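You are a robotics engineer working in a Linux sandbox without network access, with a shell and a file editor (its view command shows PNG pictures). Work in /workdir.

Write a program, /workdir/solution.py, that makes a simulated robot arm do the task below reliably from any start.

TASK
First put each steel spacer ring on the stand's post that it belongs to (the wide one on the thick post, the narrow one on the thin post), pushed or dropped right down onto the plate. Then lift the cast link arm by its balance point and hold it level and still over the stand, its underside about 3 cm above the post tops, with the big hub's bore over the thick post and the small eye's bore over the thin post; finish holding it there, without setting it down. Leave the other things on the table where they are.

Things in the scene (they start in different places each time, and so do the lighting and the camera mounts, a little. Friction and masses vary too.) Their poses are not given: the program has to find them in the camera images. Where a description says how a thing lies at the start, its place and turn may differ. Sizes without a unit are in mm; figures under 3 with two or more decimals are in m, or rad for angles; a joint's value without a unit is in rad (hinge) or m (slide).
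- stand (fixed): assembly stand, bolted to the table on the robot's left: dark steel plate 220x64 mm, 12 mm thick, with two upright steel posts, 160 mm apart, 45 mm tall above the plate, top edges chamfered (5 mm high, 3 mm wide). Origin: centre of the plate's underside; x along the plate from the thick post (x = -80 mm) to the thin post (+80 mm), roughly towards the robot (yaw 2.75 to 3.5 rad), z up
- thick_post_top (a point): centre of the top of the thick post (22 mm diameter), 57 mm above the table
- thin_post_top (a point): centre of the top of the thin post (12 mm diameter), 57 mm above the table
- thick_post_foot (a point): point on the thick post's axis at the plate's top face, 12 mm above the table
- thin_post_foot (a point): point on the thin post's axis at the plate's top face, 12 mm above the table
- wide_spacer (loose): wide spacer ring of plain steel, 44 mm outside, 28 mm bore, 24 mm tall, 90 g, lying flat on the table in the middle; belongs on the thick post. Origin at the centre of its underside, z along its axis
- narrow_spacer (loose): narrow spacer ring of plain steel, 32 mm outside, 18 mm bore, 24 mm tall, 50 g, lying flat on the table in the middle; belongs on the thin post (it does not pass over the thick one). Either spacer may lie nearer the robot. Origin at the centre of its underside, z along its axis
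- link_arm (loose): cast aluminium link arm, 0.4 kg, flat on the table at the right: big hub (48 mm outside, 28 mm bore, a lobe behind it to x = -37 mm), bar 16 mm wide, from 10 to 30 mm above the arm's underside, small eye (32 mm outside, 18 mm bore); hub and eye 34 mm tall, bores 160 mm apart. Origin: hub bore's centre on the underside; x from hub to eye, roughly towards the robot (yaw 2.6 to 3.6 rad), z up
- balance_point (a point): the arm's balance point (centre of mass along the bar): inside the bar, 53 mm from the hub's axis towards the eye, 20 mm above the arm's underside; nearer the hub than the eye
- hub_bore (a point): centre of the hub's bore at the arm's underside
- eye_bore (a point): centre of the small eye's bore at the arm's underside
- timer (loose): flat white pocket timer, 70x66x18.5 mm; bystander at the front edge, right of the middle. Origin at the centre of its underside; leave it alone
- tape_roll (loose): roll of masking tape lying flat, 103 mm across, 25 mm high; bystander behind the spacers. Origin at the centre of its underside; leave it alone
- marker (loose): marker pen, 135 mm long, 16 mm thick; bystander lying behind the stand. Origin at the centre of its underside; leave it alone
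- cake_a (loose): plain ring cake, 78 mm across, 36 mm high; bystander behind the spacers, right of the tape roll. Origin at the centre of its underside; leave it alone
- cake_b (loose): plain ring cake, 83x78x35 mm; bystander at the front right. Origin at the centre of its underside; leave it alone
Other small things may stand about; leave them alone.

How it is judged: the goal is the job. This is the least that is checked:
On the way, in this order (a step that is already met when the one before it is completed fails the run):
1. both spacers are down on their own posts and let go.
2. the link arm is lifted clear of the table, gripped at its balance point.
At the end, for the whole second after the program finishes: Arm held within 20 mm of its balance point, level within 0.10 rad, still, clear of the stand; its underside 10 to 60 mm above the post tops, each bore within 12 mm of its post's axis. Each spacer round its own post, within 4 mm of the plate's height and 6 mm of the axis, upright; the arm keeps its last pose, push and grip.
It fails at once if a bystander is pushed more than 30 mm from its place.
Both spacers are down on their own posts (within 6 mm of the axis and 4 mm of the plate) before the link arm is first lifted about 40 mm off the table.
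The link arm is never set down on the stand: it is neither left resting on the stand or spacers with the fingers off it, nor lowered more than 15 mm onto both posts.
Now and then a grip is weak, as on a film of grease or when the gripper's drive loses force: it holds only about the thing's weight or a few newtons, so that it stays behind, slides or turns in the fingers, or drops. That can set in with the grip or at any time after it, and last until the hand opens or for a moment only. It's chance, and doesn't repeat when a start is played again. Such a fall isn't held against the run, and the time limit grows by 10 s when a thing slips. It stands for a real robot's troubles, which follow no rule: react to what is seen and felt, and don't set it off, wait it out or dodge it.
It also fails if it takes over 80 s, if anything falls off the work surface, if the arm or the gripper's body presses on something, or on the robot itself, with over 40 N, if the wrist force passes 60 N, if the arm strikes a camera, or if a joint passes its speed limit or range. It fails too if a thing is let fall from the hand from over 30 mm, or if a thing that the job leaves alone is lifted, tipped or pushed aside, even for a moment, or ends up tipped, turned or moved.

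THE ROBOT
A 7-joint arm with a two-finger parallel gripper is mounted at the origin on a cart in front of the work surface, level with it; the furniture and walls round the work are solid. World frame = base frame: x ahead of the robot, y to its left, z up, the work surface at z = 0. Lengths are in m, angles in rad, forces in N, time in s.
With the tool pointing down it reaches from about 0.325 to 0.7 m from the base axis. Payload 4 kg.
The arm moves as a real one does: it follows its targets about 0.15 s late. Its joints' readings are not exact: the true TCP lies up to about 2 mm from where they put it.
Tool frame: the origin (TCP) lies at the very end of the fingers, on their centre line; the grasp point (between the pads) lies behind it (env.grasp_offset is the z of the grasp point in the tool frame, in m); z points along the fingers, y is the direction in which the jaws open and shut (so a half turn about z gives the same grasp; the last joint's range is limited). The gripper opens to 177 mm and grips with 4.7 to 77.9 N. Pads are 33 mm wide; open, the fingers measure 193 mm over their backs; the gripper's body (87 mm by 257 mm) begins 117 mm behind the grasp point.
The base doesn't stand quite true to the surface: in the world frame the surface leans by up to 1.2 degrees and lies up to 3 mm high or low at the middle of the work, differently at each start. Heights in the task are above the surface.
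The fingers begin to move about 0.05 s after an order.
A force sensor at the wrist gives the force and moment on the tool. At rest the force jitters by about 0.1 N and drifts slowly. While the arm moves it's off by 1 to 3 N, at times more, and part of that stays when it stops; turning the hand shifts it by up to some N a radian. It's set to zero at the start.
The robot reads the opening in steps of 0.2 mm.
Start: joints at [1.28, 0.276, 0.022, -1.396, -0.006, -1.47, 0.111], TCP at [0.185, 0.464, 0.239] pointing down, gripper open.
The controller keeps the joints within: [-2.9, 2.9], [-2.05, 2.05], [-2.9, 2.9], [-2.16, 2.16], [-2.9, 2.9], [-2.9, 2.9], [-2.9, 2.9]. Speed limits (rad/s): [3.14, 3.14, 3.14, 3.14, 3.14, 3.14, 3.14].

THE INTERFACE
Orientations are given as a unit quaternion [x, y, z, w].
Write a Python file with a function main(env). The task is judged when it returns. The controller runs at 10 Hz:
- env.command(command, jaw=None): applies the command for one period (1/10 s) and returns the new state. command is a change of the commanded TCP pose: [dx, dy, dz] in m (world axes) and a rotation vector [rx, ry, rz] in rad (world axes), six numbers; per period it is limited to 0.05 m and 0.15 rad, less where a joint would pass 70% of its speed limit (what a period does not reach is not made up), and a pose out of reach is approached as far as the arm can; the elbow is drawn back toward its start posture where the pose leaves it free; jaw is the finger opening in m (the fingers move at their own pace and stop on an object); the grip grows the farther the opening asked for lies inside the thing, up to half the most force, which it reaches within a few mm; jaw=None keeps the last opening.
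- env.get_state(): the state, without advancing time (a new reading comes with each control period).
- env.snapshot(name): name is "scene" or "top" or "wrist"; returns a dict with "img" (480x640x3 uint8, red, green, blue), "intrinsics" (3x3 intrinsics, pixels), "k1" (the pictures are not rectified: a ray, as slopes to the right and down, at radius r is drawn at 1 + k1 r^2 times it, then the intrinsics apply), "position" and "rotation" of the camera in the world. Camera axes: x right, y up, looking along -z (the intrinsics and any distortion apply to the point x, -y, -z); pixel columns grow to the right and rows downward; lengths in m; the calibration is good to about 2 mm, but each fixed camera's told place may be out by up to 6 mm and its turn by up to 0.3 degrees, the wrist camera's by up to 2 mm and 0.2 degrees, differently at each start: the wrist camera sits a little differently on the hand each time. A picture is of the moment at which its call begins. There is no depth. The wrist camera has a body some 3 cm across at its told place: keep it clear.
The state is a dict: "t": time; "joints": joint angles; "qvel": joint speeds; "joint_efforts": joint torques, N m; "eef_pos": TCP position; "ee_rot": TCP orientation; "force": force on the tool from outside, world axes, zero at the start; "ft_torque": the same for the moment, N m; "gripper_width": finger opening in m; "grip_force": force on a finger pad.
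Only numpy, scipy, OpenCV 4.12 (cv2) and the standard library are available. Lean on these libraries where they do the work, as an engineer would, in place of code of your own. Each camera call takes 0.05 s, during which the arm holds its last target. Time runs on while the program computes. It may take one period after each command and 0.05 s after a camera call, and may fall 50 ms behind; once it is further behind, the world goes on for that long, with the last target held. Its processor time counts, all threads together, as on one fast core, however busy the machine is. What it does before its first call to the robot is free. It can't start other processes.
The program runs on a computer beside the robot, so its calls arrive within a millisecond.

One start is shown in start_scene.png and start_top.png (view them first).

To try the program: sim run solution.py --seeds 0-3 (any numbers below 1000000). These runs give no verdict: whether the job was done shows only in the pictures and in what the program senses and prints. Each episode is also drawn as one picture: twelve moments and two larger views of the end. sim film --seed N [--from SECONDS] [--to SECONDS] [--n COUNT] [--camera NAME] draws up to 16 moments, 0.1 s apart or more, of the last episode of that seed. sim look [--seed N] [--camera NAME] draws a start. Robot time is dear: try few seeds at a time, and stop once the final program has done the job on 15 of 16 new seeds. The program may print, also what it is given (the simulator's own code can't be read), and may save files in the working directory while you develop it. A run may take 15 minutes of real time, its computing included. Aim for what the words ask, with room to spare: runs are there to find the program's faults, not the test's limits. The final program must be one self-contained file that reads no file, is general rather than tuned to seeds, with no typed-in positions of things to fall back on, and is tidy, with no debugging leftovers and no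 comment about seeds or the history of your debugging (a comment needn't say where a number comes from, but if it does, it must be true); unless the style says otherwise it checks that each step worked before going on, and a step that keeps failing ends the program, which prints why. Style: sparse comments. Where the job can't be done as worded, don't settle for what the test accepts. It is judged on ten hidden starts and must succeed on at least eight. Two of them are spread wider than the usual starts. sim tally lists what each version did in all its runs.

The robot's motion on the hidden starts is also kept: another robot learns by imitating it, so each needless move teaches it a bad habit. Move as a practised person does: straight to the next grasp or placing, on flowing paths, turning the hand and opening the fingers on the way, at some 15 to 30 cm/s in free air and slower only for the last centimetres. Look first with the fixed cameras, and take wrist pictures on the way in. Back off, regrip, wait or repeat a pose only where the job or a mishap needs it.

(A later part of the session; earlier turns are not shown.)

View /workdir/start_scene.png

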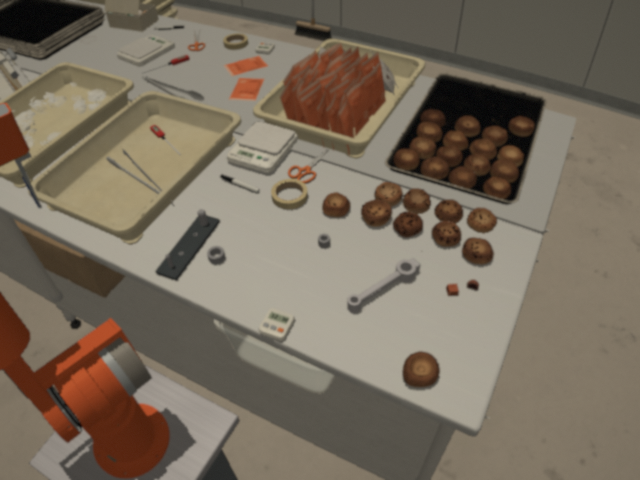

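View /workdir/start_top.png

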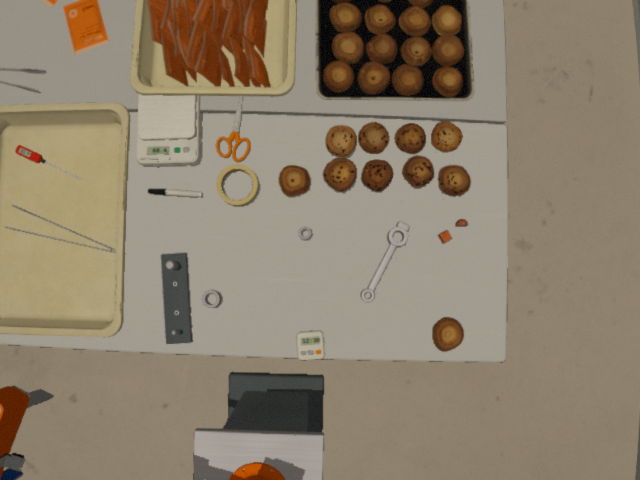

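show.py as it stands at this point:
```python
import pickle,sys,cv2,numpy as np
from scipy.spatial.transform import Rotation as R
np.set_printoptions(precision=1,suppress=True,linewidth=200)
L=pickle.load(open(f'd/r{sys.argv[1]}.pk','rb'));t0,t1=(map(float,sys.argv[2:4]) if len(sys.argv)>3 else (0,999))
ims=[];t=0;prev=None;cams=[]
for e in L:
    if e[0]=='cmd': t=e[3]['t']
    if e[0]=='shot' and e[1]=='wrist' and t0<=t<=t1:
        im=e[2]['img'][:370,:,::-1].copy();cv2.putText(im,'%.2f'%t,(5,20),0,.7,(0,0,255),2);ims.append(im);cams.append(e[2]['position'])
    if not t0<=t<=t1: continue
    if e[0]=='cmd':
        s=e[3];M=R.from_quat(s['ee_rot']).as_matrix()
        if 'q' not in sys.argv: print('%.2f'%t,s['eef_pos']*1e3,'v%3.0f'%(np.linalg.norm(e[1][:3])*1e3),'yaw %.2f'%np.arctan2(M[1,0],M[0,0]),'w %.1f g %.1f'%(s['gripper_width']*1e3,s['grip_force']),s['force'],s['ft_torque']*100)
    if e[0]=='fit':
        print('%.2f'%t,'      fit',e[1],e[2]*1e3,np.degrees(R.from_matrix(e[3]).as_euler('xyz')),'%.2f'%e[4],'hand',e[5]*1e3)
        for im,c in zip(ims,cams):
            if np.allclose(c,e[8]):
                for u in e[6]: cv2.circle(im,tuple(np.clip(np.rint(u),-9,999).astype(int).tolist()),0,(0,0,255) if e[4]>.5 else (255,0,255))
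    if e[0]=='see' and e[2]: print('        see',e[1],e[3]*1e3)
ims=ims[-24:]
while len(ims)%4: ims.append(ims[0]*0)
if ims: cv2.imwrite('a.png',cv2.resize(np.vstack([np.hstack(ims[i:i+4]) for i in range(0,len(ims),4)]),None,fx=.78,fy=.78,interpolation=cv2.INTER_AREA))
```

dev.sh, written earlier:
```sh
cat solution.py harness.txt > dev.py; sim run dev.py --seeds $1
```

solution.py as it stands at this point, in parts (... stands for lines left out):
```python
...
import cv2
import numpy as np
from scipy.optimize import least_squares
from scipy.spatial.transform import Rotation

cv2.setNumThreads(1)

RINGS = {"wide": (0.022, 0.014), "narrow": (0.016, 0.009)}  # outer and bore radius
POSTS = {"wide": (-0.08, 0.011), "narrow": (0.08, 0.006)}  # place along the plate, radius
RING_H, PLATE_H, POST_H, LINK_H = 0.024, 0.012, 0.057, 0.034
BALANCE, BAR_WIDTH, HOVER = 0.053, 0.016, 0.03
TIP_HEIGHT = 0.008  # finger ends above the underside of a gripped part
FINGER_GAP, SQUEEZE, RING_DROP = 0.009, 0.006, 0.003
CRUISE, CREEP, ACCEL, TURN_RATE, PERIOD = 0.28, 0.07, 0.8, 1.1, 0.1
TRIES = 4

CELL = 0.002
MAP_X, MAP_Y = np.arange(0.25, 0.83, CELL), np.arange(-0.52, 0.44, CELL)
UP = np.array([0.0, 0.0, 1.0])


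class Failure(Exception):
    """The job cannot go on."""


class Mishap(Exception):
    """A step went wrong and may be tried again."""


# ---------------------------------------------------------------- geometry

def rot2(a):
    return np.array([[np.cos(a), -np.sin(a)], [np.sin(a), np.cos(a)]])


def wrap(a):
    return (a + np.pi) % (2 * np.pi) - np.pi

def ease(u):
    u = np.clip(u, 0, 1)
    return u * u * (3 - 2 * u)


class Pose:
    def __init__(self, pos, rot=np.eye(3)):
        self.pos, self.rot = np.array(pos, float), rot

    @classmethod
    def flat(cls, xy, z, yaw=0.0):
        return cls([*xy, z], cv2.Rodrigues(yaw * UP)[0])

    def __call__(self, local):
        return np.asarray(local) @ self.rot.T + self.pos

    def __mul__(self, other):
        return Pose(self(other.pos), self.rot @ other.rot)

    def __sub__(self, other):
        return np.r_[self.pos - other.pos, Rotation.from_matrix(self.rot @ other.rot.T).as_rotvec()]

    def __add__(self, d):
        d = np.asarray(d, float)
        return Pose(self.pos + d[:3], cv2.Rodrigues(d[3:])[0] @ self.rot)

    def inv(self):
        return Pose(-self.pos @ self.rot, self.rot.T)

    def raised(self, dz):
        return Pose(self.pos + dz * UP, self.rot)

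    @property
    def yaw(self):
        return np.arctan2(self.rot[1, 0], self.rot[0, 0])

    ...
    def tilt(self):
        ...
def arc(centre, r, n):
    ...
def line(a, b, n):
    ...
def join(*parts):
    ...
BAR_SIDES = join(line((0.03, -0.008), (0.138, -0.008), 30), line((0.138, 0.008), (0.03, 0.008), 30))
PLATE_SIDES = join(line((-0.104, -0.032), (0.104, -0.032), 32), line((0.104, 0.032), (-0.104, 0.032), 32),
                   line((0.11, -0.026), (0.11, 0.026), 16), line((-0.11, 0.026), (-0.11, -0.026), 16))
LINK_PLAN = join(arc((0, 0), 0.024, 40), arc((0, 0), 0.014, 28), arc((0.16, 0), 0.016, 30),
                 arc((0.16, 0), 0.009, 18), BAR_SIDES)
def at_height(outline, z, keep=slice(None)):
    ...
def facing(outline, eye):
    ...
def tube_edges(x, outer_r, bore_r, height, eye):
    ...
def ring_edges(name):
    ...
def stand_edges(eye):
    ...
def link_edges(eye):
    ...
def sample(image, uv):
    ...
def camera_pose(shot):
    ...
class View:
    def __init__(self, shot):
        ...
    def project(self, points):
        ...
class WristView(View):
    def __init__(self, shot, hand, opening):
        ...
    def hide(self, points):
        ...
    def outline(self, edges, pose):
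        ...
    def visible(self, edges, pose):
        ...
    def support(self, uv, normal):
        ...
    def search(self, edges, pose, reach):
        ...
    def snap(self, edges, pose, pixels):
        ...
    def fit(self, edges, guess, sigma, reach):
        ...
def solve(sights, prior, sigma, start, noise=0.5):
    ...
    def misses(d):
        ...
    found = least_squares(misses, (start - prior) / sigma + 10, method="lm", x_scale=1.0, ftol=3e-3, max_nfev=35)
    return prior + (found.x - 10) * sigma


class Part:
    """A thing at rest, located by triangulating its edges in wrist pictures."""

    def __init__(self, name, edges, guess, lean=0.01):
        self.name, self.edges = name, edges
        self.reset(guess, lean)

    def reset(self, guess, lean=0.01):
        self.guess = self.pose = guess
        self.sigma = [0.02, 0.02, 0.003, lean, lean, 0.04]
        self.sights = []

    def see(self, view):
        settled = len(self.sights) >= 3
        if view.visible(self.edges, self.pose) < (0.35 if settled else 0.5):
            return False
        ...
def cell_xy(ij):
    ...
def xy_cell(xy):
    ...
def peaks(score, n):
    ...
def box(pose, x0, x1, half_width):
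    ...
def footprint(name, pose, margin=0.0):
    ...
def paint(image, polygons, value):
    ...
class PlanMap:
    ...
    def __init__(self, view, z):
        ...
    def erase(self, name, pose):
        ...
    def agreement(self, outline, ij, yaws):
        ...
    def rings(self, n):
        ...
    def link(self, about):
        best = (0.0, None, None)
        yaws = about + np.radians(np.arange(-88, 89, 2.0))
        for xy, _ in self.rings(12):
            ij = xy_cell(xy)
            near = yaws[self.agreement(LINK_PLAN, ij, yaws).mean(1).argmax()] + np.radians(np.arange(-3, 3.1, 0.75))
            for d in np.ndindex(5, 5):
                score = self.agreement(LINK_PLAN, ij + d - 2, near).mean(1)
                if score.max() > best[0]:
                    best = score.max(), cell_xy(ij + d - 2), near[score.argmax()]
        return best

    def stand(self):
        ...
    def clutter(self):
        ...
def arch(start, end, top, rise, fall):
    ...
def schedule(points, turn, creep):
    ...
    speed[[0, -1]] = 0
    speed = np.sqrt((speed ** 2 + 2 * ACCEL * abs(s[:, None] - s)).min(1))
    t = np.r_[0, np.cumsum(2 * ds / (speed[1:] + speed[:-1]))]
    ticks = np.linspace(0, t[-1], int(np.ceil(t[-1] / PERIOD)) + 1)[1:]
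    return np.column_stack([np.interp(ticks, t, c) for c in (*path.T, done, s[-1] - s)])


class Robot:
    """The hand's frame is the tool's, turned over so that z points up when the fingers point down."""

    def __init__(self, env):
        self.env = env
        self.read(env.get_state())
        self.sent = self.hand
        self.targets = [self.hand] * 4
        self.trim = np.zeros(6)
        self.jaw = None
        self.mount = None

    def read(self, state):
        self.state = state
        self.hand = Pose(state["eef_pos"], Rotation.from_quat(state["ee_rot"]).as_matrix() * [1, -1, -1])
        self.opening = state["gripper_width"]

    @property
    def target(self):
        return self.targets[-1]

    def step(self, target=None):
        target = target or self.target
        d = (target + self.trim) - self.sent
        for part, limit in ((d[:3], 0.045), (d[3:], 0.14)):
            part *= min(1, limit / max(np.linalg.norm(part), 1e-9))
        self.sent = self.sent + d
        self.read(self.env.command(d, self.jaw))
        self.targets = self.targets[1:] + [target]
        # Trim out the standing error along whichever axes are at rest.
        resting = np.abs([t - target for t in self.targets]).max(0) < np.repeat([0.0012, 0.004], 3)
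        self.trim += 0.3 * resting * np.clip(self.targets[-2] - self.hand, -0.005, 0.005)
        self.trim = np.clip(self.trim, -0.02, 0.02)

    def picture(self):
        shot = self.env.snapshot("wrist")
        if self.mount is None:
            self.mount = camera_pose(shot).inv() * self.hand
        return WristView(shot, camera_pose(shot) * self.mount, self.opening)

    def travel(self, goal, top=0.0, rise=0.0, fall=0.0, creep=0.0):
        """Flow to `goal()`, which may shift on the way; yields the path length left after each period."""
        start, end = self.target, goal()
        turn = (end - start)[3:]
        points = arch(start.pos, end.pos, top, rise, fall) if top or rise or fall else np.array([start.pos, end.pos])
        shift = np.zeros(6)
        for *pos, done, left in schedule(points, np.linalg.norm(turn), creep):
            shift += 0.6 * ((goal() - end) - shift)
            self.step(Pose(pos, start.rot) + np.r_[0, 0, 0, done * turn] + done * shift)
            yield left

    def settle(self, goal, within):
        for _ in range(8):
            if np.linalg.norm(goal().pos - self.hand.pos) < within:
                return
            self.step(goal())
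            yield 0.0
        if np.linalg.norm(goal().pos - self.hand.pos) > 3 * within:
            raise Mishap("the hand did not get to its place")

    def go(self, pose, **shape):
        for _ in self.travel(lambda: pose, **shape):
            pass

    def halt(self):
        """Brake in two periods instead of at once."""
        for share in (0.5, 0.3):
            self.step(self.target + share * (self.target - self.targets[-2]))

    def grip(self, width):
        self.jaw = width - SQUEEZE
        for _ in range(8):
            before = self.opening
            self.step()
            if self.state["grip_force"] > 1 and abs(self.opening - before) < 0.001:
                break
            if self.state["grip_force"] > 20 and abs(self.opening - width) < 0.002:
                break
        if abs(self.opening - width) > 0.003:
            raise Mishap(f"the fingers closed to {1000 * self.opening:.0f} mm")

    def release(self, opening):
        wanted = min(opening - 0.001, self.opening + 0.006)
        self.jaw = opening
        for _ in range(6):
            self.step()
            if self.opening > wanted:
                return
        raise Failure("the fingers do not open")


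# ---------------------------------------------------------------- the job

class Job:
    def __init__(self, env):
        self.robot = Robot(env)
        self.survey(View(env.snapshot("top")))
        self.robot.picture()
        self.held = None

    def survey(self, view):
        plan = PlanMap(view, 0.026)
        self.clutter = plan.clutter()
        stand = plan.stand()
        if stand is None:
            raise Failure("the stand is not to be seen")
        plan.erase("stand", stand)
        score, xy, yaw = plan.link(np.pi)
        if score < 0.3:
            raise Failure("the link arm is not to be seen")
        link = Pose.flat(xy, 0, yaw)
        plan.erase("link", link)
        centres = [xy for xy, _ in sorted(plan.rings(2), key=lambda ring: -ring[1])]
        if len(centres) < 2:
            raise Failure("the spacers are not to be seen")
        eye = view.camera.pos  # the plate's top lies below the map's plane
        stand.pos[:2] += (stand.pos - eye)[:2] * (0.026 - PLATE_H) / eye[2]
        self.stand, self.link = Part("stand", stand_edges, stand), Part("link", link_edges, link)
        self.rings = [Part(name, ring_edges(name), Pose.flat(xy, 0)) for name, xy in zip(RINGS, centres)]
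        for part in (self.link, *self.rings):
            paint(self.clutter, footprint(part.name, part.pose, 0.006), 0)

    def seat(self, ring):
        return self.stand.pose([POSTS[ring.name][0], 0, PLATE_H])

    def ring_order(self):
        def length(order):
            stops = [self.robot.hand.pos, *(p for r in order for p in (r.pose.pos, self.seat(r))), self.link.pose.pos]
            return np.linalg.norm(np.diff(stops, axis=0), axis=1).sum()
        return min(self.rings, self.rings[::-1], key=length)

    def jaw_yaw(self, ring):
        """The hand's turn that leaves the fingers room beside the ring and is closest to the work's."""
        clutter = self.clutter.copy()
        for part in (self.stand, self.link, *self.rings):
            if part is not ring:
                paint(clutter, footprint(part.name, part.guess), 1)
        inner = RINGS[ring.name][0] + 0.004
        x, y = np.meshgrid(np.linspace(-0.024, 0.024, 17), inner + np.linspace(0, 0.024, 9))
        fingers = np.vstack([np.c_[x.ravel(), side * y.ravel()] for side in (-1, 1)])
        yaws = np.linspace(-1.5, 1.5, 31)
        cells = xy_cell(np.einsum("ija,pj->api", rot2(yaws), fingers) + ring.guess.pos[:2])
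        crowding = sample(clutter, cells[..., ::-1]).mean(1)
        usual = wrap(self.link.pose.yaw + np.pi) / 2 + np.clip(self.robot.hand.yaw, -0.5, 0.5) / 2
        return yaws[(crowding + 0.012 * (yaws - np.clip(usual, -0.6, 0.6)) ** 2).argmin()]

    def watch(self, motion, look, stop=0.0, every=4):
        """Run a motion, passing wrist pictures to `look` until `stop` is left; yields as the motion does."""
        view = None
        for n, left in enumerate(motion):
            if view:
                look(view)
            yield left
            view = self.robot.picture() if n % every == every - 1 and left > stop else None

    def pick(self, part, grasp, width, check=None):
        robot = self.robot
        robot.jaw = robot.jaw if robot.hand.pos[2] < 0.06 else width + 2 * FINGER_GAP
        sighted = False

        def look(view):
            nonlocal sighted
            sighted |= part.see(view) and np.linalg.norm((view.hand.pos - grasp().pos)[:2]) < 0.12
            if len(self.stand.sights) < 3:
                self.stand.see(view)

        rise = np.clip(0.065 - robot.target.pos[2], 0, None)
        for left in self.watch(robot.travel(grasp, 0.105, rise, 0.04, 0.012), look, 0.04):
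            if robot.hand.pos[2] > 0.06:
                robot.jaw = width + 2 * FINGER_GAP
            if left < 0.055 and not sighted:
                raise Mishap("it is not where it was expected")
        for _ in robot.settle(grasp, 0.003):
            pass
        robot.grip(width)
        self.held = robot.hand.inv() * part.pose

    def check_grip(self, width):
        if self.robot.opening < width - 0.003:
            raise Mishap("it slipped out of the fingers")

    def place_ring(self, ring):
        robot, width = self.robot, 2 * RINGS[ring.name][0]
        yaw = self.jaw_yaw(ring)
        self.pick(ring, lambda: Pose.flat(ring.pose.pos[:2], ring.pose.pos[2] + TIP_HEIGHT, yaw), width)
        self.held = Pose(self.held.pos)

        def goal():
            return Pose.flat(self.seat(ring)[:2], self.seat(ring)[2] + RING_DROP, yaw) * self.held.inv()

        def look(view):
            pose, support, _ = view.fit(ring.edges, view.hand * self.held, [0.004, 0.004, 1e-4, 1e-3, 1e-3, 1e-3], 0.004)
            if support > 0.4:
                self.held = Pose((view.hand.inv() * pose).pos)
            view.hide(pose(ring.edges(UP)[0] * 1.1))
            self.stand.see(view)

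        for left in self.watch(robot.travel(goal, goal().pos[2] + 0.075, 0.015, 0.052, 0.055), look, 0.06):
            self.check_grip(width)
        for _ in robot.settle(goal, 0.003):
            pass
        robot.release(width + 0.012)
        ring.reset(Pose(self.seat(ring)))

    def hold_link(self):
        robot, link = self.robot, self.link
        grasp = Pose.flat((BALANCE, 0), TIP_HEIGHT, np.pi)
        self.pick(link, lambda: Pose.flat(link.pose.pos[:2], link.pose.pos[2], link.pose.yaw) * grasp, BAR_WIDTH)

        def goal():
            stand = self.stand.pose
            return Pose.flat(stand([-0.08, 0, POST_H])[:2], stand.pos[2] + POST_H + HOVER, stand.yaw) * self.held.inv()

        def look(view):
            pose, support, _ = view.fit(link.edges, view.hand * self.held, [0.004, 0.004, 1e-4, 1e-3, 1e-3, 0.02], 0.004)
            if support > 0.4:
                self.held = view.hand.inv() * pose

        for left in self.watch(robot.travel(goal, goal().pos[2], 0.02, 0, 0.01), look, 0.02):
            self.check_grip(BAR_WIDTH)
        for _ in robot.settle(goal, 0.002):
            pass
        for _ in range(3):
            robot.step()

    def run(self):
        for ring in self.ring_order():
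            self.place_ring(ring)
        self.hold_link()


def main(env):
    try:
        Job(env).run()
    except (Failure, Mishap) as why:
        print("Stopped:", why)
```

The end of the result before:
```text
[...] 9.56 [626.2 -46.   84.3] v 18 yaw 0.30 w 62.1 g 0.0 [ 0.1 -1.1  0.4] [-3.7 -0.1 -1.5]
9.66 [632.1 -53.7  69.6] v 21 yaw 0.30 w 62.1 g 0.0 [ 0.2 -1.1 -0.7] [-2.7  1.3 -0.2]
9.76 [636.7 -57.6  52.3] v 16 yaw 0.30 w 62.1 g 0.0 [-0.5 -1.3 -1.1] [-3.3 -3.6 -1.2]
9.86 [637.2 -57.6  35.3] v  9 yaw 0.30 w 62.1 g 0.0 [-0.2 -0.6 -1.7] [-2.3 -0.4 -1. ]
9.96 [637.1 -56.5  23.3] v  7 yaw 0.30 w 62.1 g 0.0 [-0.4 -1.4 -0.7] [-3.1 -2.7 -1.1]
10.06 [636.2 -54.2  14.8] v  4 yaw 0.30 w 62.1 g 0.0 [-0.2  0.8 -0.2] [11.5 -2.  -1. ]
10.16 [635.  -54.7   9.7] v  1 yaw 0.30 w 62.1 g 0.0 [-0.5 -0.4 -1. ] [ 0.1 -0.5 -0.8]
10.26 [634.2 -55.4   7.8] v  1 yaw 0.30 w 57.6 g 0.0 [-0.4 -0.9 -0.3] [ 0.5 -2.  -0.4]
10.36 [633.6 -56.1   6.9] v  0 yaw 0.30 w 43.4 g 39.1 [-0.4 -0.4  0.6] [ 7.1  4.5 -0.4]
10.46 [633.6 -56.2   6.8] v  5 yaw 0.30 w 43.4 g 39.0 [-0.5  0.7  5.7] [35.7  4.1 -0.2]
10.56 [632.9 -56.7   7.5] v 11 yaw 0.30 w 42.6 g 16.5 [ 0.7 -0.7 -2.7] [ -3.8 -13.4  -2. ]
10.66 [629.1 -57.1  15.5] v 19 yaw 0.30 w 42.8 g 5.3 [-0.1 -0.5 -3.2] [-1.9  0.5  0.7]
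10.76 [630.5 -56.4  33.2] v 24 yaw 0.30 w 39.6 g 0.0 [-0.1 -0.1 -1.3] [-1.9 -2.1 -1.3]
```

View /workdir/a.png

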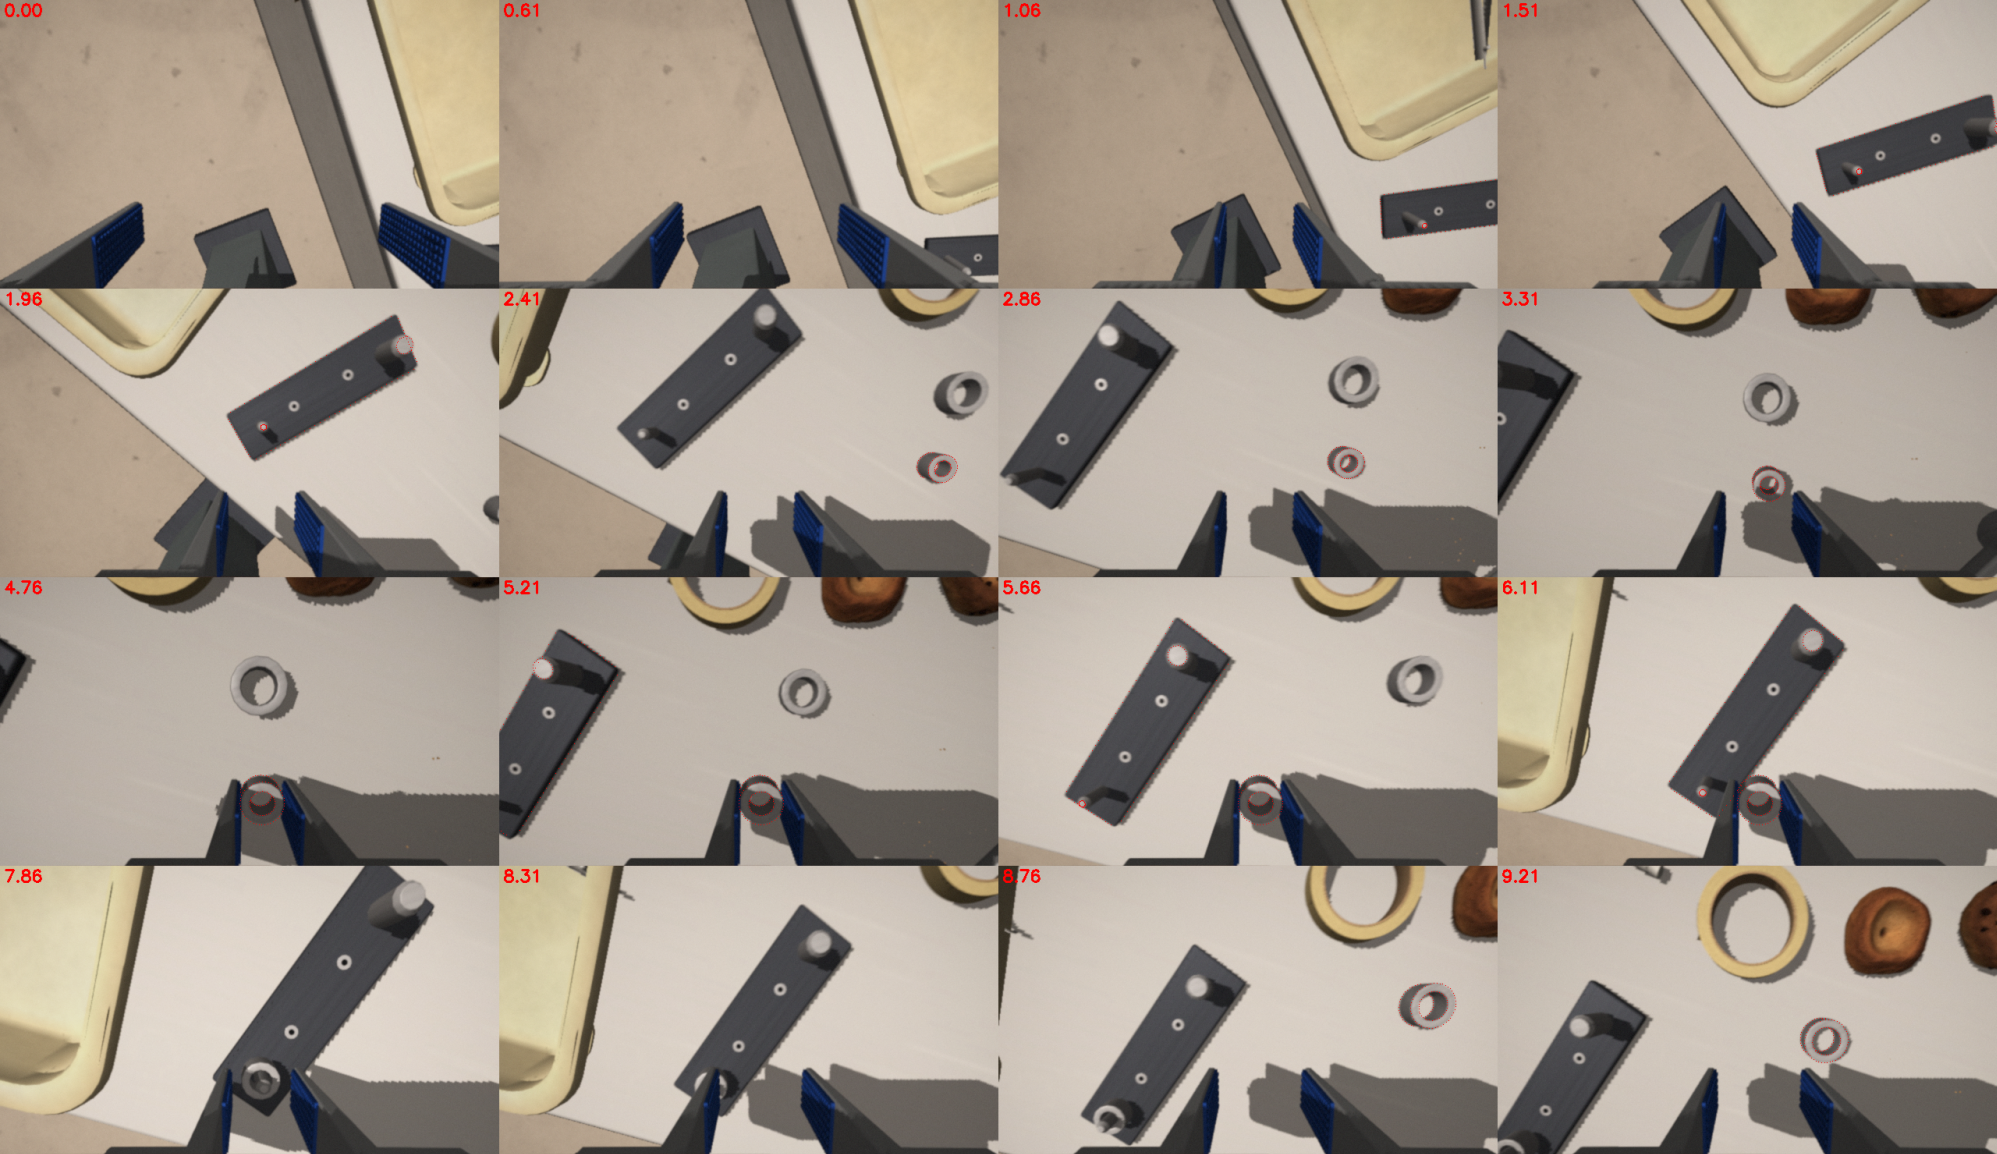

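```bash
cd /workdir; python3 - <<'E'
import pickle,numpy as np
import cv2
L=pickle.load(open('d/r3.pk','rb'))
s0=[e for e in L if e[0]=='shot'][0][3]['eef_pos'];print(s0)
C=[e for e in L if e[0]=='cmd']
t=np.array([e[3]['t'] for e in C]);sent=s0+np.cumsum([e[1][:3] for e in C],0);m=np.array([e[3]['eef_pos'] for e in C]);tg=np.array([e[4] for e in C])
tt=np.c_[t-.1,t].ravel();ss=np.stack([np.vstack([s0,sent[:-1]]),sent],1).reshape(-1,3)
np.set_printoptions(precision=1,suppress=True)
for lag in (.11,.13,.15,.17):
    e=m-np.column_stack([np.interp(t-lag,tt,c) for c in ss.T]);print(lag,e.mean(0)*1e3,e.std(0)*1e3)
e=m-np.column_stack([np.interp(t-.13,tt,c) for c in ss.T])
for i in range(len(t)-1): print('%.2f'%t[i],e[i]*1e3,'trim',(sent[i]-tg[i+1])*1e3,'d',C[i][1][:3]*1e3)
for k in (1,2):
    d=pickle.load(open(f'd/p{k}.pk','rb'));l=d['log']
    print([(l[i][2]['eef_pos']-l[i][0])*1e3 for i in range(3,len(l)) if np.allclose(l[i][0],l[i-3][0])])
E
```

```text
[0.18283277 0.46454732 0.2346838 ]
0.11 [1.2 1.1 4.8] [2.9 3.7 3. ]
0.13 [1.9 0.2 4.4] [1.9 1.5 1.9]
0.15 [ 2.6 -0.6  4.1] [1.8 2.  1.6]
0.17 [ 3.5 -1.6  3.7] [2.6 4.4 2.3]
0.31 [0.  0.  0.1] trim [-0.  -0.1 -0.2] d [ 2.2 -3.2 -0.8]
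0.41 [-0.9  0.4  0.4] trim [-0.  -0.1 -0.1] d [ 6.5 -9.4 -2.5]
0.51 [ 1.1 -0.   1.5] trim [-0.  -0.1 -0.1] d [ 10.8 -15.7  -4.2]
0.61 [1.9 0.  2.5] trim [-0.  -0.1 -0.1] d [ 14.7 -21.3  -5.6]
0.76 [2.6 0.2 4. ] trim [-0.  -0.1 -0.1] d [ 15.3 -22.3  -5.9]
0.86 [1.7 1.2 3.4] trim [-0.  -0.1 -0.1] d [ 15.3 -22.3  -5.9]
0.96 [1.7 1.9 3.9] trim [-0.  -0.1 -0.1] d [ 15.3 -22.3  -5.9]
1.06 [1.7 2.2 4.1] trim [-0.  -0.1 -0.1] d [ 15.3 -22.3  -5.9]
1.21 [3.5 0.4 4.7] trim [-0.  -0.1 -0.1] d [ 15.3 -22.3  -5.9]
1.31 [1.7 2.  3.7] trim [-0.  -0.1 -0.1] d [ 15.3 -22.3  -5.9]
1.41 [1.1 3.2 4.1] trim [-0.  -0.1 -0.1] d [ 15.3 -22.3  -5.9]
1.51 [1.1 3.5 4.6] trim [-0.  -0.1 -0.1] d [ 15.3 -22.3  -5.9]
1.66 [1.9 1.2 6.5] trim [-0.  -0.1 -0.1] d [ 15.3 -22.3  -5.9]
1.76 [0.8 2.8 5.6] trim [-0.  -0.1 -0.1] d [ 15.3 -22.3  -5.9]
1.86 [1.6 3.9 5.9] trim [-0.  -0.1 -0.1] d [ 15.3 -22.3  -5.9]
1.96 [1.  3.8 5.5] trim [-0.  -0.1 -0.1] d [ 15.3 -22.3  -5.9]
2.11 [-2.   0.9  4.7] trim [-0.  -0.1 -0.1] d [ 15.3 -22.3  -5.9]
2.21 [-1.3  2.   3.7] trim [-0.  -0.1 -0.1] d [ 15.3 -22.3  -5.9]
2.31 [-0.6  3.2  4.1] trim [-0.  -0.1 -0.1] d [ 15.3 -22.3  -5.9]
2.41 [-0.8  3.7  4.2] trim [-0.  -0.1 -0.1] d [ 15.3 -22.3  -5.9]
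2.56 [-2.6  2.6  4.8] trim [-0.  -0.1 -0.1] d [ 15.3 -22.3  -5.9]
2.66 [-1.1  1.5  3.9] trim [-0.  -0.1 -0.1] d [ 13.9 -24.5  -8.4]
2.76 [-0.3  2.2  4.8] trim [-0.  -0.1 -0.1] d [ 14.6 -23.1  -7. ]
2.86 [-0.7  2.8  5.2] trim [-0.  -0.1 -0.1] d [ 12.  -18.3  -5.2]
3.01 [-2.5  0.8  5.6] trim [-0.  -0.1 -0.1] d [ 12.3 -18.4  -2. ]
3.11 [0.3 1.7 4.4] trim [-0.  -0.1 -0.1] d [ 12.4 -16.9  -4.7]
3.21 [-0.1  2.2  4. ] trim [-0.  -0.1 -0.1] d [  8.3 -11.6 -11. ]
3.31 [-0.6  1.1  4.1] trim [-0.  -0.1 -0.1] d [  4.8  -6.8 -16.7]
3.46 [-0.3  1.   6. ] trim [-0.  -0.1 -0.1] d [  1.4  -1.9 -22.3]
3.56 [4.3 0.5 6.3] trim [-0.  -0.1 -0.1] d [ -0.    0.9 -16. ]
3.66 [4.1 0.4 7.8] trim [-0.  -0.1 -0.1] d [-0.   0.4 -9.1]
3.76 [3.9 0.7 7.1] trim [-0.  -0.1 -0.1] d [-0.   0.1 -6.4]
3.86 [3.7 2.2 6.1] trim [-1.2 -0.1 -0.1] d [-1.2  0.1 -3.4]
3.96 [3.2 1.2 5.5] trim [-2.3 -0.7 -0.1] d [-1.1 -0.6  0. ]
4.06 [2.9 0.5 4.1] trim [-3.  -1.  -0.1] d [-0.7 -0.3  0. ]
4.16 [2.1 0.2 2. ] trim [-3.3 -1.  -0.1] d [-0.3  0.   0. ]
4.26 [ 1.9 -0.1  1.7] trim [-3.1 -0.8 -0.7] d [ 0.2  0.2 -0.5]
4.36 [ 2.2 -0.2  2.4] trim [-2.7 -0.5 -1.1] d [ 0.4  0.3 -0.5]
4.46 [ 2.  -0.1  3.2] trim [-2.4 -0.1 -1.7] d [0.3 0.3 3.5]
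4.56 [ 2.6 -0.3  3.9] trim [-2.2  0.1 -1.7] d [ 0.2  0.2 11.9]
4.66 [-1.   0.1  3. ] trim [-2.2  0.2 -1.7] d [-0.6  1.4 19.8]
4.76 [-0.1  0.2  2.6] trim [-1.2  0.2 -1.7] d [-1.7  6.2 24.4]
4.91 [ 1.9 -2.2 -0.4] trim [-1.2  0.2 -1.7] d [-4.7 11.  17.5]
5.01 [ 1.  -3.7  2.1] trim [-1.2  0.2 -1.7] d [-6.7 15.9 11.5]
5.11 [ 4.3 -2.2  3. ] trim [-1.2  0.2 -1.7] d [-9.3 22.   5.5]
5.21 [ 5.7 -1.9  4. ] trim [-1.2  0.2 -1.7] d [-10.9  25.7   0.4]
5.36 [ 4.1 -1.5  5.3] trim [-1.2  0.2 -1.7] d [-10.9  25.8   0. ]
5.46 [ 3.9 -2.1  5.7] trim [-1.2  0.2 -1.7] d [-10.8  26.    0.2]
5.56 [ 4.8 -1.8  5.7] trim [-1.2  0.2 -2.9] d [-10.8  26.   -1. ]
5.66 [ 4.8 -0.3  5.8] trim [-1.2  0.2 -4.1] d [-10.8  25.9  -1. ]
5.81 [ 5.2 -2.1  6. ] trim [-1.2  0.2 -5. ] d [-10.8  25.9  -0.8]
5.91 [ 4.4 -1.8  6.1] trim [-1.2  0.2 -5.6] d [-11.3  26.1   0.2]
6.01 [ 4.9 -1.5  5.8] trim [-1.2  0.2 -6. ] d [-11.1  25.8  -1.5]
6.11 [ 4.9 -0.4  5.6] trim [-1.2  0.2 -6. ] d [-8.8 20.6 -4.6]
6.26 [ 5.2 -2.   6.5] trim [-1.2  0.2 -6. ] d [-4.9 11.6 -7.8]
6.36 [4.6 0.3 7.4] trim [-1.2  0.2 -6. ] d [-1.4  3.5 -8.8]
6.46 [ 4.  -0.4  7. ] trim [-1.2  0.2 -6. ] d [-0.1  0.2 -7.2]
6.56 [ 3.3 -0.3  6.1] trim [-1.2  0.2 -6. ] d [-0.   0.1 -7.1]
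6.66 [ 3.  -0.2  5.2] trim [-1.2  0.2 -6. ] d [-0.  0. -7.]
6.76 [ 2.9 -0.2  4.7] trim [-1.8  0.2 -6. ] d [-0.5  0.  -7. ]
6.86 [ 2.9 -0.1  4.5] trim [-2.3  0.2 -6. ] d [-0.5  0.  -7. ]
6.96 [2.7 0.2 4.3] trim [-2.6  0.2 -6. ] d [-0.4 -0.  -7. ]
7.06 [2.6 0.3 4.3] trim [-2.8  0.1 -6. ] d [-0.2 -0.1 -6.9]
7.16 [2.5 0.  4.6] trim [-2.9 -0.1 -6. ] d [-0.  -0.1 -3.9]
7.26 [ 2.4 -0.1  4.8] trim [-2.8 -0.1 -6. ] d [ 0.1 -0.  -0. ]
7.36 [ 2.6 -0.1  4.4] trim [-2.7 -0.1 -6. ] d [0.1 0.  0. ]
7.46 [ 2.7 -0.1  4.1] trim [-2.6 -0.  -6. ] d [0.1 0.1 0. ]
7.56 [ 2.7 -0.1  4.1] trim [-2.6  0.  -5.5] d [-0.   0.   4.4]
7.66 [ 0.4 -1.4  1.8] trim [-2.6  0.1 -5.5] d [-0.   0.  11.2]
7.76 [-0.7 -1.8  1.6] trim [-2.   0.5 -5.5] d [ 0.7  0.4 18.5]
7.86 [ 1.2 -0.2  0.8] trim [-0.9  1.  -5.5] d [ 3.  -2.1 16.1]
8.01 [ 1.   1.1 -0.8] trim [-0.9  1.  -5.5] d [ 6.  -8.  11.8]
8.11 [1.8 0.5 1.7] trim [-0.9  1.  -5.5] d [ 11.  -14.6   8.4]
8.21 [2.6 0.6 1.7] trim [-0.9  1.  -5.5] d [ 15.6 -20.8   4. ]
8.31 [2.6 1.1 4.1] trim [-0.9  1.  -5.5] d [ 16.3 -21.7   0.4]
8.46 [ 1.6 -0.9  5.8] trim [-0.9  1.  -5.5] d [ 16.3 -21.7   0. ]
8.56 [1.6 0.3 5.9] trim [-0.9  1.  -5.5] d [ 16.3 -21.7   0. ]
8.66 [1.7 1.1 6.1] trim [-0.9  1.  -5.6] d [ 16.3 -21.7  -0.1]
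8.76 [2.  0.9 6.2] trim [-0.9  1.  -5.8] d [ 16.3 -21.7  -0.2]
8.91 [ 0.4 -3.2  6.5] trim [-0.9  1.  -6. ] d [ 16.3 -21.7  -0.2]
9.01 [ 1.3 -1.1  6.2] trim [-0.9  1.  -6.2] d [ 14.9 -21.6  -1.9]
9.11 [2.2 0.1 6.5] trim [-0.9  1.  -6.2] d [ 15.5 -21.6  -0.9]
9.21 [1.9 0.5 6.4] trim [-0.9  1.  -6.2] d [ 15.6 -21.3  -2.9]
9.36 [-0.3 -2.1  6.3] trim [-0.9  1.  -6.2] d [ 12.1 -16.4  -7.8]
9.46 [ 0.8 -1.5  6.2] trim [-0.9  1.  -6.2] d [ 7.7 -9.1 -9.5]
9.56 [0.8 0.2 5.6] trim [-0.9  1.  -6.2] d [  4.5  -5.5 -16.1]
9.66 [ 1.2 -0.9  5. ] trim [-0.9  1.  -6.2] d [  1.1  -1.3 -21.1]
9.76 [ 3.8 -2.3  7.4] trim [-0.9  1.  -6.2] d [ -0.    0.1 -16.2]
9.86 [ 3.9 -2.   8.1] trim [-0.9  1.  -6.2] d [-0.  0. -9.]
9.96 [ 3.8 -1.   7.2] trim [-1.8  1.3 -6.2] d [-0.9  0.3 -6.7]
10.06 [3.6 1.1 6.1] trim [-2.7  1.3 -6.2] d [-0.9  0.  -3.7]
10.16 [3.2 0.5 5.6] trim [-3.3  0.6 -6.2] d [-0.6 -0.7  0. ]
10.26 [3.1 0.3 4.8] trim [-3.5  0.1 -6.2] d [-0.2 -0.5  0. ]
10.36 [2.8 0.2 3.9] trim [-3.5 -0.3 -6.2] d [-0.  -0.4  0. ]
10.46 [2.9 0.5 3.8] trim [-3.4 -0.4 -5.5] d [ 0.2 -0.1  4.5]
10.56 [2.1 0.2 1.3] trim [-3.2 -0.5 -5.5] d [ 0.2 -0.1 11.4]
10.66 [-1.8 -0.1 -0.1] trim [-2.8 -0.5 -5.5] d [ 0.1  1.3 19. ]
[array([1.5, 0.8, 3. ]), array([1.4, 0.5, 3. ]), array([1.7, 0.2, 3.9]), array([1.4, 0.2, 2.9]), array([ 1.6, -0. ,  4.5]), array([1.5, 0.1, 3.6])]
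[array([2.4, 0.9, 1. ]), array([2.6, 0.2, 1.5]), array([ 2.8, -0.3,  1.8]), array([ 2.3, -0.3,  0.9]), array([ 2.8, -0.5,  1.6]), array([2.7, 0.1, 1.3])]
```

```bash
cd /workdir; python3 - <<'E'
s=open('solution.py').read()
def rep(a,b):
    global s
    assert s.count(a)==1,a
    s=s.replace(a,b)
rep("TIP_HEIGHT = 0.008","TIP_HEIGHT = 0.009")
rep("0.009, 0.006, 0.003\n","0.009, 0.007, 0.004\n")
rep("TRIES = 4\n","START_TCP = np.array([0.185, 0.464, 0.239])\nTOUCH, FIRM_GRIP = 8.0, 15.0  # N\nTRIES = 4\n")
rep('''    """A step went wrong and may be tried again."""
''','''    """A step went wrong and may be tried again."""

    def __init__(self, why, part=None):
        super().__init__(why)
        self.part = part
''')
rep('''    @property
    def yaw(self):''','''    def levelled(self):
        return Pose.flat(self.pos[:2], self.pos[2], self.yaw)

    def unspun(self):
        """The same lean without any turn about the own z axis."""
        return Pose(self.pos, Rotation.align_vectors(self.rot[:, 2], UP)[0].as_matrix())

    @property
    def yaw(self):''')
rep('''    def __init__(self, name, edges, guess, lean=0.01):
        self.name, self.edges = name, edges
        self.reset(guess, lean)

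    def reset(self, guess, lean=0.01):
        self.guess = self.pose = guess
        self.sigma = [0.02, 0.02, 0.003, lean, lean, 0.04]
''','''    def __init__(self, name, edges, guess, width=None):
        self.name, self.edges, self.width = name, edges, width
        self.home = guess
        self.seated = False
        self.reset(guess)

    def reset(self, guess, sigma=RESTING):
        self.guess = self.pose = guess
        self.sigma = sigma
''')
rep("CELL = 0.002\n",'''# How far a pose may stray from its guess: x, y, z and turns about them.
RESTING = [0.02, 0.02, 0.003, 0.01, 0.01, 0.04]
CLAMPED = [0.004, 0.004, 1e-4, 1e-3, 1e-3, 0.02]
LOOSE = [0.02, 0.02, 0.012, 0.2, 0.2, 0.1]

CELL = 0.002
''')
a=s.index("class Robot:")
s=s[:a]+'''class Robot:
    """The hand's frame is the tool's, turned over so that z points up when the fingers point down."""

    def __init__(self, env):
        self.env = env
        self.read(env.get_state())
        self.targets = [self.hand] * 5
        # The arm starts sagging a few millimetres from its commanded pose.
        self.sent = self.hand.levelled() + [*np.clip(START_TCP - self.hand.pos, -0.008, 0.008), 0, 0, 0]
        self.targets = [self.sent] * 5
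        self.trim = np.zeros(6)
        self.jaw = None
        self.pushes = [0.0]
        self.mount = camera_pose(env.snapshot("wrist")).inv() * self.hand

    def read(self, state):
        self.hand = Pose(state["eef_pos"], Rotation.from_quat(state["ee_rot"]).as_matrix() * [1, -1, -1])
        self.opening, self.grip_force, self.force = state["gripper_width"], state["grip_force"], state["force"]

    @property
    def target(self):
        return self.targets[-1]

    @property
    def touching(self):
        return self.pushes[-1] - np.median(self.pushes) > TOUCH

    def holds(self, width):
        return abs(self.opening - width) < 0.003 or (self.opening > width and self.grip_force > 1)

    def step(self, target=None):
        target = target or self.target
        d = (target + self.trim) - self.sent
        for part, limit in ((d[:3], 0.045), (d[3:], 0.14)):
            part *= min(1, limit / max(np.linalg.norm(part), 1e-9))
        self.sent = self.sent + d
        self.read(self.env.command(d, self.jaw))
        self.targets = self.targets[1:] + [target]
        self.pushes = self.pushes[-12:] + [self.force[2]]
        if np.abs(self.targets[0] - target).max() < 5e-4 and not self.touching:
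            self.trim += 0.2 * np.clip(target - self.hand, -0.01, 0.01)

    def picture(self):
        shot = self.env.snapshot("wrist")
        return WristView(shot, camera_pose(shot) * self.mount, self.opening)

    def travel(self, goal, top=0.0, rise=0.0, fall=0.0, creep=0.0, within=0.004):
        """Flow to `goal()`, which may shift on the way; yields the path length left after each period."""
        start, end = self.target, goal()
        turn = (end - start)[3:]
        points = arch(start.pos, end.pos, top, rise, fall) if top or rise else np.array([start.pos, end.pos])
        shift = np.zeros(6)
        for *pos, done, left in schedule(points, np.linalg.norm(turn), creep):
            shift += 0.7 * ((goal() - end) - shift)
            self.step(Pose(pos, start.rot) + np.r_[0, 0, 0, done * turn] + done * shift)
            yield left
        for _ in range(12):
            if np.linalg.norm(goal().pos - self.hand.pos) < within:
                return
            self.step(goal())
            yield 0.0
        if np.linalg.norm(goal().pos - self.hand.pos) > 0.008:
            raise Mishap("the hand did not get to its place")

    def go(self, pose, **shape):
        """Move to a fixed pose, or as far as there is room."""
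        for _ in self.travel(lambda: pose, **shape):
            if self.touching:
                self.back_off()
                return

    def back_off(self):
        self.step(self.hand.raised(0.001))
        self.step()

    def halt(self):
        for _ in range(2):
            self.step(self.target + 0.45 * (self.target - self.targets[-2]))

    def grip(self, width):
        self.jaw = width - SQUEEZE
        for _ in range(6):
            self.step()
            if self.grip_force > FIRM_GRIP and abs(self.opening - width) < 0.003:
                return
        raise Mishap(f"no firm grip: {self.grip_force:.0f} N at {1000 * self.opening:.0f} mm")

    def release(self, width):
        self.jaw = width + 2 * FINGER_GAP
        for _ in range(8):
            self.step()
            if self.opening > width + 0.005 and self.grip_force < 0.5:
                return
        raise Failure("the fingers do not come free")


# ---------------------------------------------------------------- the job

class Job:
    def __init__(self, env):
        self.robot = Robot(env)
        self.survey(View(env.snapshot("top")))
        self.held = self.gripped = None  # the carried part's pose in the hand: now, and as first gripped
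        self.last_held = None  # where the hand was when it last had the part
        self.unchecked = None  # a ring let go on its post but not yet seen there
        self.weak = 0

    def survey(self, view):
        plan = PlanMap(view, 0.026)
        self.clutter = plan.clutter()
        stand = plan.stand()
        if stand is None:
            raise Failure("the stand is not to be seen")
        plan.erase("stand", stand)
        score, link = plan.link(np.pi)
        if score < 0.3:
            raise Failure("the link arm is not to be seen")
        plan.erase("link", link)
        centres = [xy for xy, _ in sorted(plan.rings(2), key=lambda ring: -ring[1])]
        if len(centres) < 2:
            raise Failure("the spacers are not to be seen")
        eye = view.camera.pos  # the plate's top lies below the map's plane
        stand.pos[:2] += (stand.pos - eye)[:2] * (0.026 - PLATE_H) / eye[2]
        self.stand, self.link = Part("stand", stand_edges, stand), Part("link", link_edges, link, BAR_WIDTH)
        self.rings = [Part(name, ring_edges(name), Pose.flat(xy, 0), 2 * RINGS[name][0])
                      for name, xy in zip(RINGS, centres)]
        for part in (self.stand, self.link, *self.rings):
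            paint(self.clutter, footprint(part.name, part.pose, 0.006), 0)

    def seat(self, ring):
        return self.stand.pose([POSTS[ring.name][0], 0, PLATE_H])

    def post_tops(self):
        return self.stand.pose.pos[2] + POST_H

    def over_stand(self, pos, margin=0.0):
        return (abs(self.stand.pose.inv()(pos)[:2]) < (0.11 + margin, 0.032 + margin)).all()

    def ring_order(self):
        def length(order):
            stops = [self.robot.hand.pos, *(p for r in order for p in (r.pose.pos, self.seat(r))), self.link.pose.pos]
            return np.linalg.norm(np.diff(stops, axis=0), axis=1).sum()
        return min(self.rings, self.rings[::-1], key=length)

    def jaw_yaw(self, ring):
        """The hand's turn that leaves the fingers room beside the ring, with little turning."""
        if ring.pose.tilt > 0.15:
            return wrap(2 * np.arctan2(ring.pose.rot[1, 2], ring.pose.rot[0, 2])) / 2
        clutter = self.clutter.copy()
        paint(clutter, footprint("stand", self.stand.guess), 0.1 if self.over_stand(ring.pose.pos) else 0.7)
        for part in (self.link, *self.rings):
            if part is not ring:
                paint(clutter, footprint(part.name, part.guess), 1)
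        for x, r in POSTS.values():
            paint(clutter, [arc(self.stand.pose([x, 0, 0])[:2], r + 0.003, 12)[0]], 3)
        x, y = np.meshgrid(np.linspace(-0.024, 0.024, 17), ring.width / 2 + np.linspace(0.004, 0.028, 9))
        fingers = np.vstack([np.c_[x.ravel(), side * y.ravel()] for side in (-1, 1)])
        yaws = np.linspace(-1.5, 1.5, 31)
        cells = xy_cell(np.einsum("ija,pj->api", rot2(yaws), fingers) + ring.guess.pos[:2])
        crowding = sample(clutter, cells[..., ::-1]).mean(1)
        usual = (wrap(self.link.pose.yaw + np.pi) + np.clip(self.robot.hand.yaw, -0.6, 0.6)) / 2
        return yaws[(crowding + 0.015 * (yaws - usual) ** 2).argmin()]

    def watch(self, motion, look, marks, early):
        """Run a motion, handing `look` a wrist picture as the path left passes each mark."""
        view = None
        for n, left in enumerate(motion):
            yield left
            if view:
                look(view)
                view = None
            elif (early and n == 3) or (n > 3 * early and marks and left < marks[0]):
                marks = [m for m in marks if m < left - 0.02]
                view = self.robot.picture()

    def is_seated(self, ring, view):
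        seat = Pose(self.seat(ring))
        pose, support, _ = view.fit(ring.edges, seat, CLAMPED, 0.005)
        return support > 0.45 and np.linalg.norm(pose.pos - seat.pos) < 0.0055

    def pick(self, part, grasp):
        robot, seen = self.robot, False
        others = [p for p in (self.stand, *self.rings, self.link) if p is not part and not p.seated]

        def look(view):
            nonlocal seen
            ring, self.unchecked = self.unchecked, None
            if ring and not self.is_seated(ring, view):
                raise Mishap("it is not down on its post", ring)
            seen |= part.see(view)
            for other in [p for p in others if len(p.sights) < 3 and view.visible(p.edges, p.pose) > 0.5][:2]:
                other.see(view)

        robot.jaw = part.width + 2 * FINGER_GAP if self.unchecked is None else robot.jaw
        rise = max(0, self.post_tops() + 0.008 - robot.target.pos[2])
        motion = robot.travel(grasp, self.post_tops() + 0.048, rise, 0.04, 0.012)
        for left in self.watch(motion, look, [0.56, 0.43, 0.3, 0.2, 0.125, 0.075], self.unchecked is not None):
            if robot.hand.pos[2] > self.post_tops():
                robot.jaw = part.width + 2 * FINGER_GAP
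            if left < 0.04 and not seen:
                raise Mishap("it is not where it was expected")
            if robot.touching:
                robot.back_off()
                raise Mishap("the fingers ran into something")
        if not part.mishaps:
            part.home = part.pose.levelled()
        robot.grip(part.width)
        held = robot.hand.inv() * part.pose
        self.held = self.gripped = Pose.flat(held.pos[:2], held.pos[2], np.pi * (part is self.link))
        self.last_held, self.weak = robot.hand, 0

    def feel_grip(self, part):
        robot = self.robot
        if not robot.holds(part.width):
            raise Mishap("it slipped out of the fingers")
        self.last_held = robot.hand
        self.weak = self.weak + 1 if robot.grip_force < FIRM_GRIP else 0
        # A weakly held ring is better off going on to its post once it is well on the way.
        if self.weak >= 2 and (part is self.link or np.linalg.norm(robot.hand.pos - part.pose.pos) < 0.04):
            raise Mishap("the grip went weak")

    def see_grip(self, part, view):
        """Follow the part's pose in the hand; a small slip is allowed for, a large one needs a new grip."""
        pose, support, _ = view.fit(part.edges, view.hand * self.held, LOOSE, 0.008)
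        held = view.hand.inv() * pose
        if support < 0.4:
            raise Mishap("it has shifted in the fingers")
        slide = np.linalg.norm((held.inv().pos - self.gripped.inv().pos) if part is self.link else held.pos - self.gripped.pos)
        if slide < 0.006 and held.tilt < 0.05:
            held = view.hand.inv() * view.fit(part.edges, view.hand * self.gripped, CLAMPED, 0.006)[0]
        self.held = held if part is self.link else held.unspun()
        if slide > 0.011 or held.tilt > 0.15:
            raise Mishap("it has shifted in the fingers")

    def lift_height(self, part):
        """How far to rise straight up before moving sideways."""
        if self.over_stand(part.pose.pos, 0.02 if part is not self.link else 0.06) and part.mishaps:
            return max(0.015, self.post_tops() + 0.006 - part.pose.pos[2])
        return 0.015

    def place_ring(self, ring):
        robot, yaw = self.robot, self.jaw_yaw(ring)

        def grasp():
            lean = ring.pose.unspun() if ring.pose.tilt > 0.1 else Pose(ring.pose.pos)
            return lean * Pose.flat((0, 0), TIP_HEIGHT, yaw)

        def goal():
            drop = RING_DROP + 0.5 * abs(self.held.pos[2] - self.gripped.pos[2])
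            return Pose.flat(self.seat(ring)[:2], self.seat(ring)[2] + drop, yaw) * self.held.inv()

        def look(view):
            self.see_grip(ring, view)
            view.hide((view.hand * self.held)(ring.edges(UP)[0] * 1.1))
            self.stand.see(view)

        self.pick(ring, grasp)
        motion = robot.travel(goal, goal().pos[2] + 0.075, self.lift_height(ring), 0.051, 0.054)
        for left in self.watch(motion, look, [0.3, 0.2, 0.125, 0.075], True):
            self.feel_grip(ring)
            if robot.touching and left < 0.1:
                robot.back_off()
                if robot.hand.pos[2] > goal().pos[2] + 0.015:
                    raise Mishap("it caught on its post")
                break
        if len(self.stand.sights) < 2:
            raise Mishap("the stand was not seen from the hand")
        robot.release(ring.width)
        self.held, self.unchecked = None, ring
        self.note_seated(ring)

    def note_seated(self, ring):
        ring.seated = True
        ring.reset(Pose(self.seat(ring)))

    def hold_link(self):
        robot, link = self.robot, self.link

        def grasp():
            return (link.pose if link.pose.tilt > 0.06 else link.pose.levelled()) * Pose.flat((BALANCE, 0), TIP_HEIGHT, np.pi)

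        def goal():
            hub = self.stand.pose([POSTS["wide"][0], 0, POST_H])
            return Pose.flat(hub[:2], self.post_tops() + HOVER, self.stand.pose.yaw) * self.held.inv()

        def look(view):
            self.see_grip(link, view)

        self.pick(link, grasp)
        motion = robot.travel(goal, goal().pos[2], self.lift_height(link), 0, 0.008, 0.003)
        for _ in range(TRIES):
            for _ in self.watch(motion, look, [0.25, 0.12], True):
                self.feel_grip(link)
            view = robot.picture()
            robot.step()
            look(view)
            self.feel_grip(link)
            miss = goal() - robot.hand
            if np.linalg.norm(miss[:3]) < 0.004 and np.linalg.norm(miss[3:]) < 0.03 and not self.weak:
                return
            motion = robot.travel(goal, within=0.002)
        raise Mishap("it does not keep still in the fingers")

    def put_back(self, part):
        """Set a badly held part down where it first lay."""
        robot = self.robot
        home = part.home if part is self.link else Pose.flat(part.home.pos[:2], part.home.pos[2], robot.hand.yaw)
        held = self.held if self.held.tilt < 0.5 else self.gripped
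        place = home.raised(0.003 + 0.017 * np.sin(held.tilt)) * held.inv()
        far = np.linalg.norm((place.pos - robot.target.pos)[:2]) > 0.015
        top = self.post_tops() + 0.035 - held.pos[2]
        shape = dict(top=top, rise=np.clip(top - 0.015 - robot.target.pos[2], 0, 0.06), fall=0.03) if far else {}
        for left in robot.travel(lambda: place, creep=0.025, **shape):
            if not robot.holds(part.width):
                robot.halt()
                return
            self.last_held = robot.hand
            if robot.touching and left < 0.1:
                robot.back_off()
                break
        robot.release(part.width)

    def guesses(self, part, view):
        ground = self.stand.pose.pos[2]
        yield part.home
        if part is self.link:
            yield self.stand.pose * Pose([POSTS["wide"][0], 0, PLATE_H + RING_H])
            for z in (0, 0.02, 0.04):
                score, pose = PlanMap(view, ground + z + 0.032).link(view.hand.yaw + np.pi)
                if score > 0.15:
                    yield pose.raised(ground + z)
            return
        yield from (Pose(self.seat(ring)) for ring in self.rings if ring is part or not ring.seated)
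        plan = PlanMap(view, ground + 0.027)
        plan.erase("link", self.link.pose)
        for xy, _ in plan.rings(6):
            yield Pose.flat(xy, ground + PLATE_H * self.over_stand(np.r_[xy, 0]))

    def recognise(self, part, view):
        """The part's pose in a wrist picture and its uncertainty, or None."""
        best, most = None, 0.5
        for guess in self.guesses(part, view):
            if view.visible(part.edges, guess) < 0.3:
                continue
            for sigma, handicap in ((RESTING, 0), (LOOSE, 0.08)):
                pose, support, _ = view.fit(part.edges, guess, sigma, 0.016)
                taken = any(r is not part and r.sights and np.linalg.norm(r.pose.pos - pose.pos) < 0.02 for r in self.rings)
                if support - handicap > most and pose.pos[2] > -0.02 and not taken:
                    best, most = (pose, sigma), support - handicap
        return best

    def find(self, part):
        """Look for a lost part from ever higher up."""
        robot = self.robot
        last = self.last_held if self.last_held else part.pose
        part.seated = False
        robot.jaw = part.width + 2 * FINGER_GAP if robot.hand.pos[2] > self.post_tops() else max(robot.jaw, robot.opening)
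        for height, back in ((0.13 if part is self.link else 0.1, 0.02), (0.19, 0.08), (0.3, 0.05)):
            x = np.clip(last.pos[0] - back, 0.36, 0.66 - height / 2)
            rise = max(0, self.post_tops() + 0.01 - robot.target.pos[2])
            robot.go(Pose.flat((x, last.pos[1]), height, np.clip(robot.target.yaw, -0.8, 0.8)), rise=rise, within=0.01)
            view = robot.picture()
            if part is not self.link and self.is_seated(part, view):
                return self.note_seated(part)
            found = self.recognise(part, view)
            if found:
                part.reset(*found)
                part.see(view)
                return
        raise Failure(f"the {part.name} is nowhere to be seen lying flat")

    def recover(self, part):
        self.robot.halt()
        if self.held and self.robot.holds(part.width):
            self.put_back(part)
        elif self.robot.grip_force > 0.5 or not self.held:
            self.last_held = None
        self.robot.jaw = part.width + 2 * FINGER_GAP
        self.held = None
        self.find(part)

    def run(self):
        order = self.ring_order()
        while True:
            part = next((ring for ring in order if not ring.seated), self.link)
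            try:
                if part is self.link:
                    return self.hold_link()
                self.place_ring(part)
            except Mishap as mishap:
                part = mishap.part or part
                part.mishaps += 1
                print(f"{part.name}: {mishap}")
                if part.mishaps > TRIES:
                    raise Failure(f"the {part.name} went wrong {part.mishaps} times") from mishap
                self.recover(part)


def main(env):
    try:
        Job(env).run()
        print("Both spacers are on their posts and the link arm is held over the stand.")
    except (Failure, Mishap) as why:
        print("Stopped:", why)
'''
rep("        self.targets = [self.hand] * 5\n","")
rep("        self.seated = False\n        self.reset","        self.seated, self.mishaps = False, 0\n        self.reset")
rep("best = (0.0, None, None)","best = (0.0, None)")
rep("best = score.max(), cell_xy(ij + d - 2), near[score.argmax()]","best = score.max(), Pose.flat(cell_xy(ij + d - 2), 0, near[score.argmax()])")
open('solution.py','w').write(s)
E
sh dev.sh 2-3; python3 show.py 5 q;  python3 show.py 4 
```

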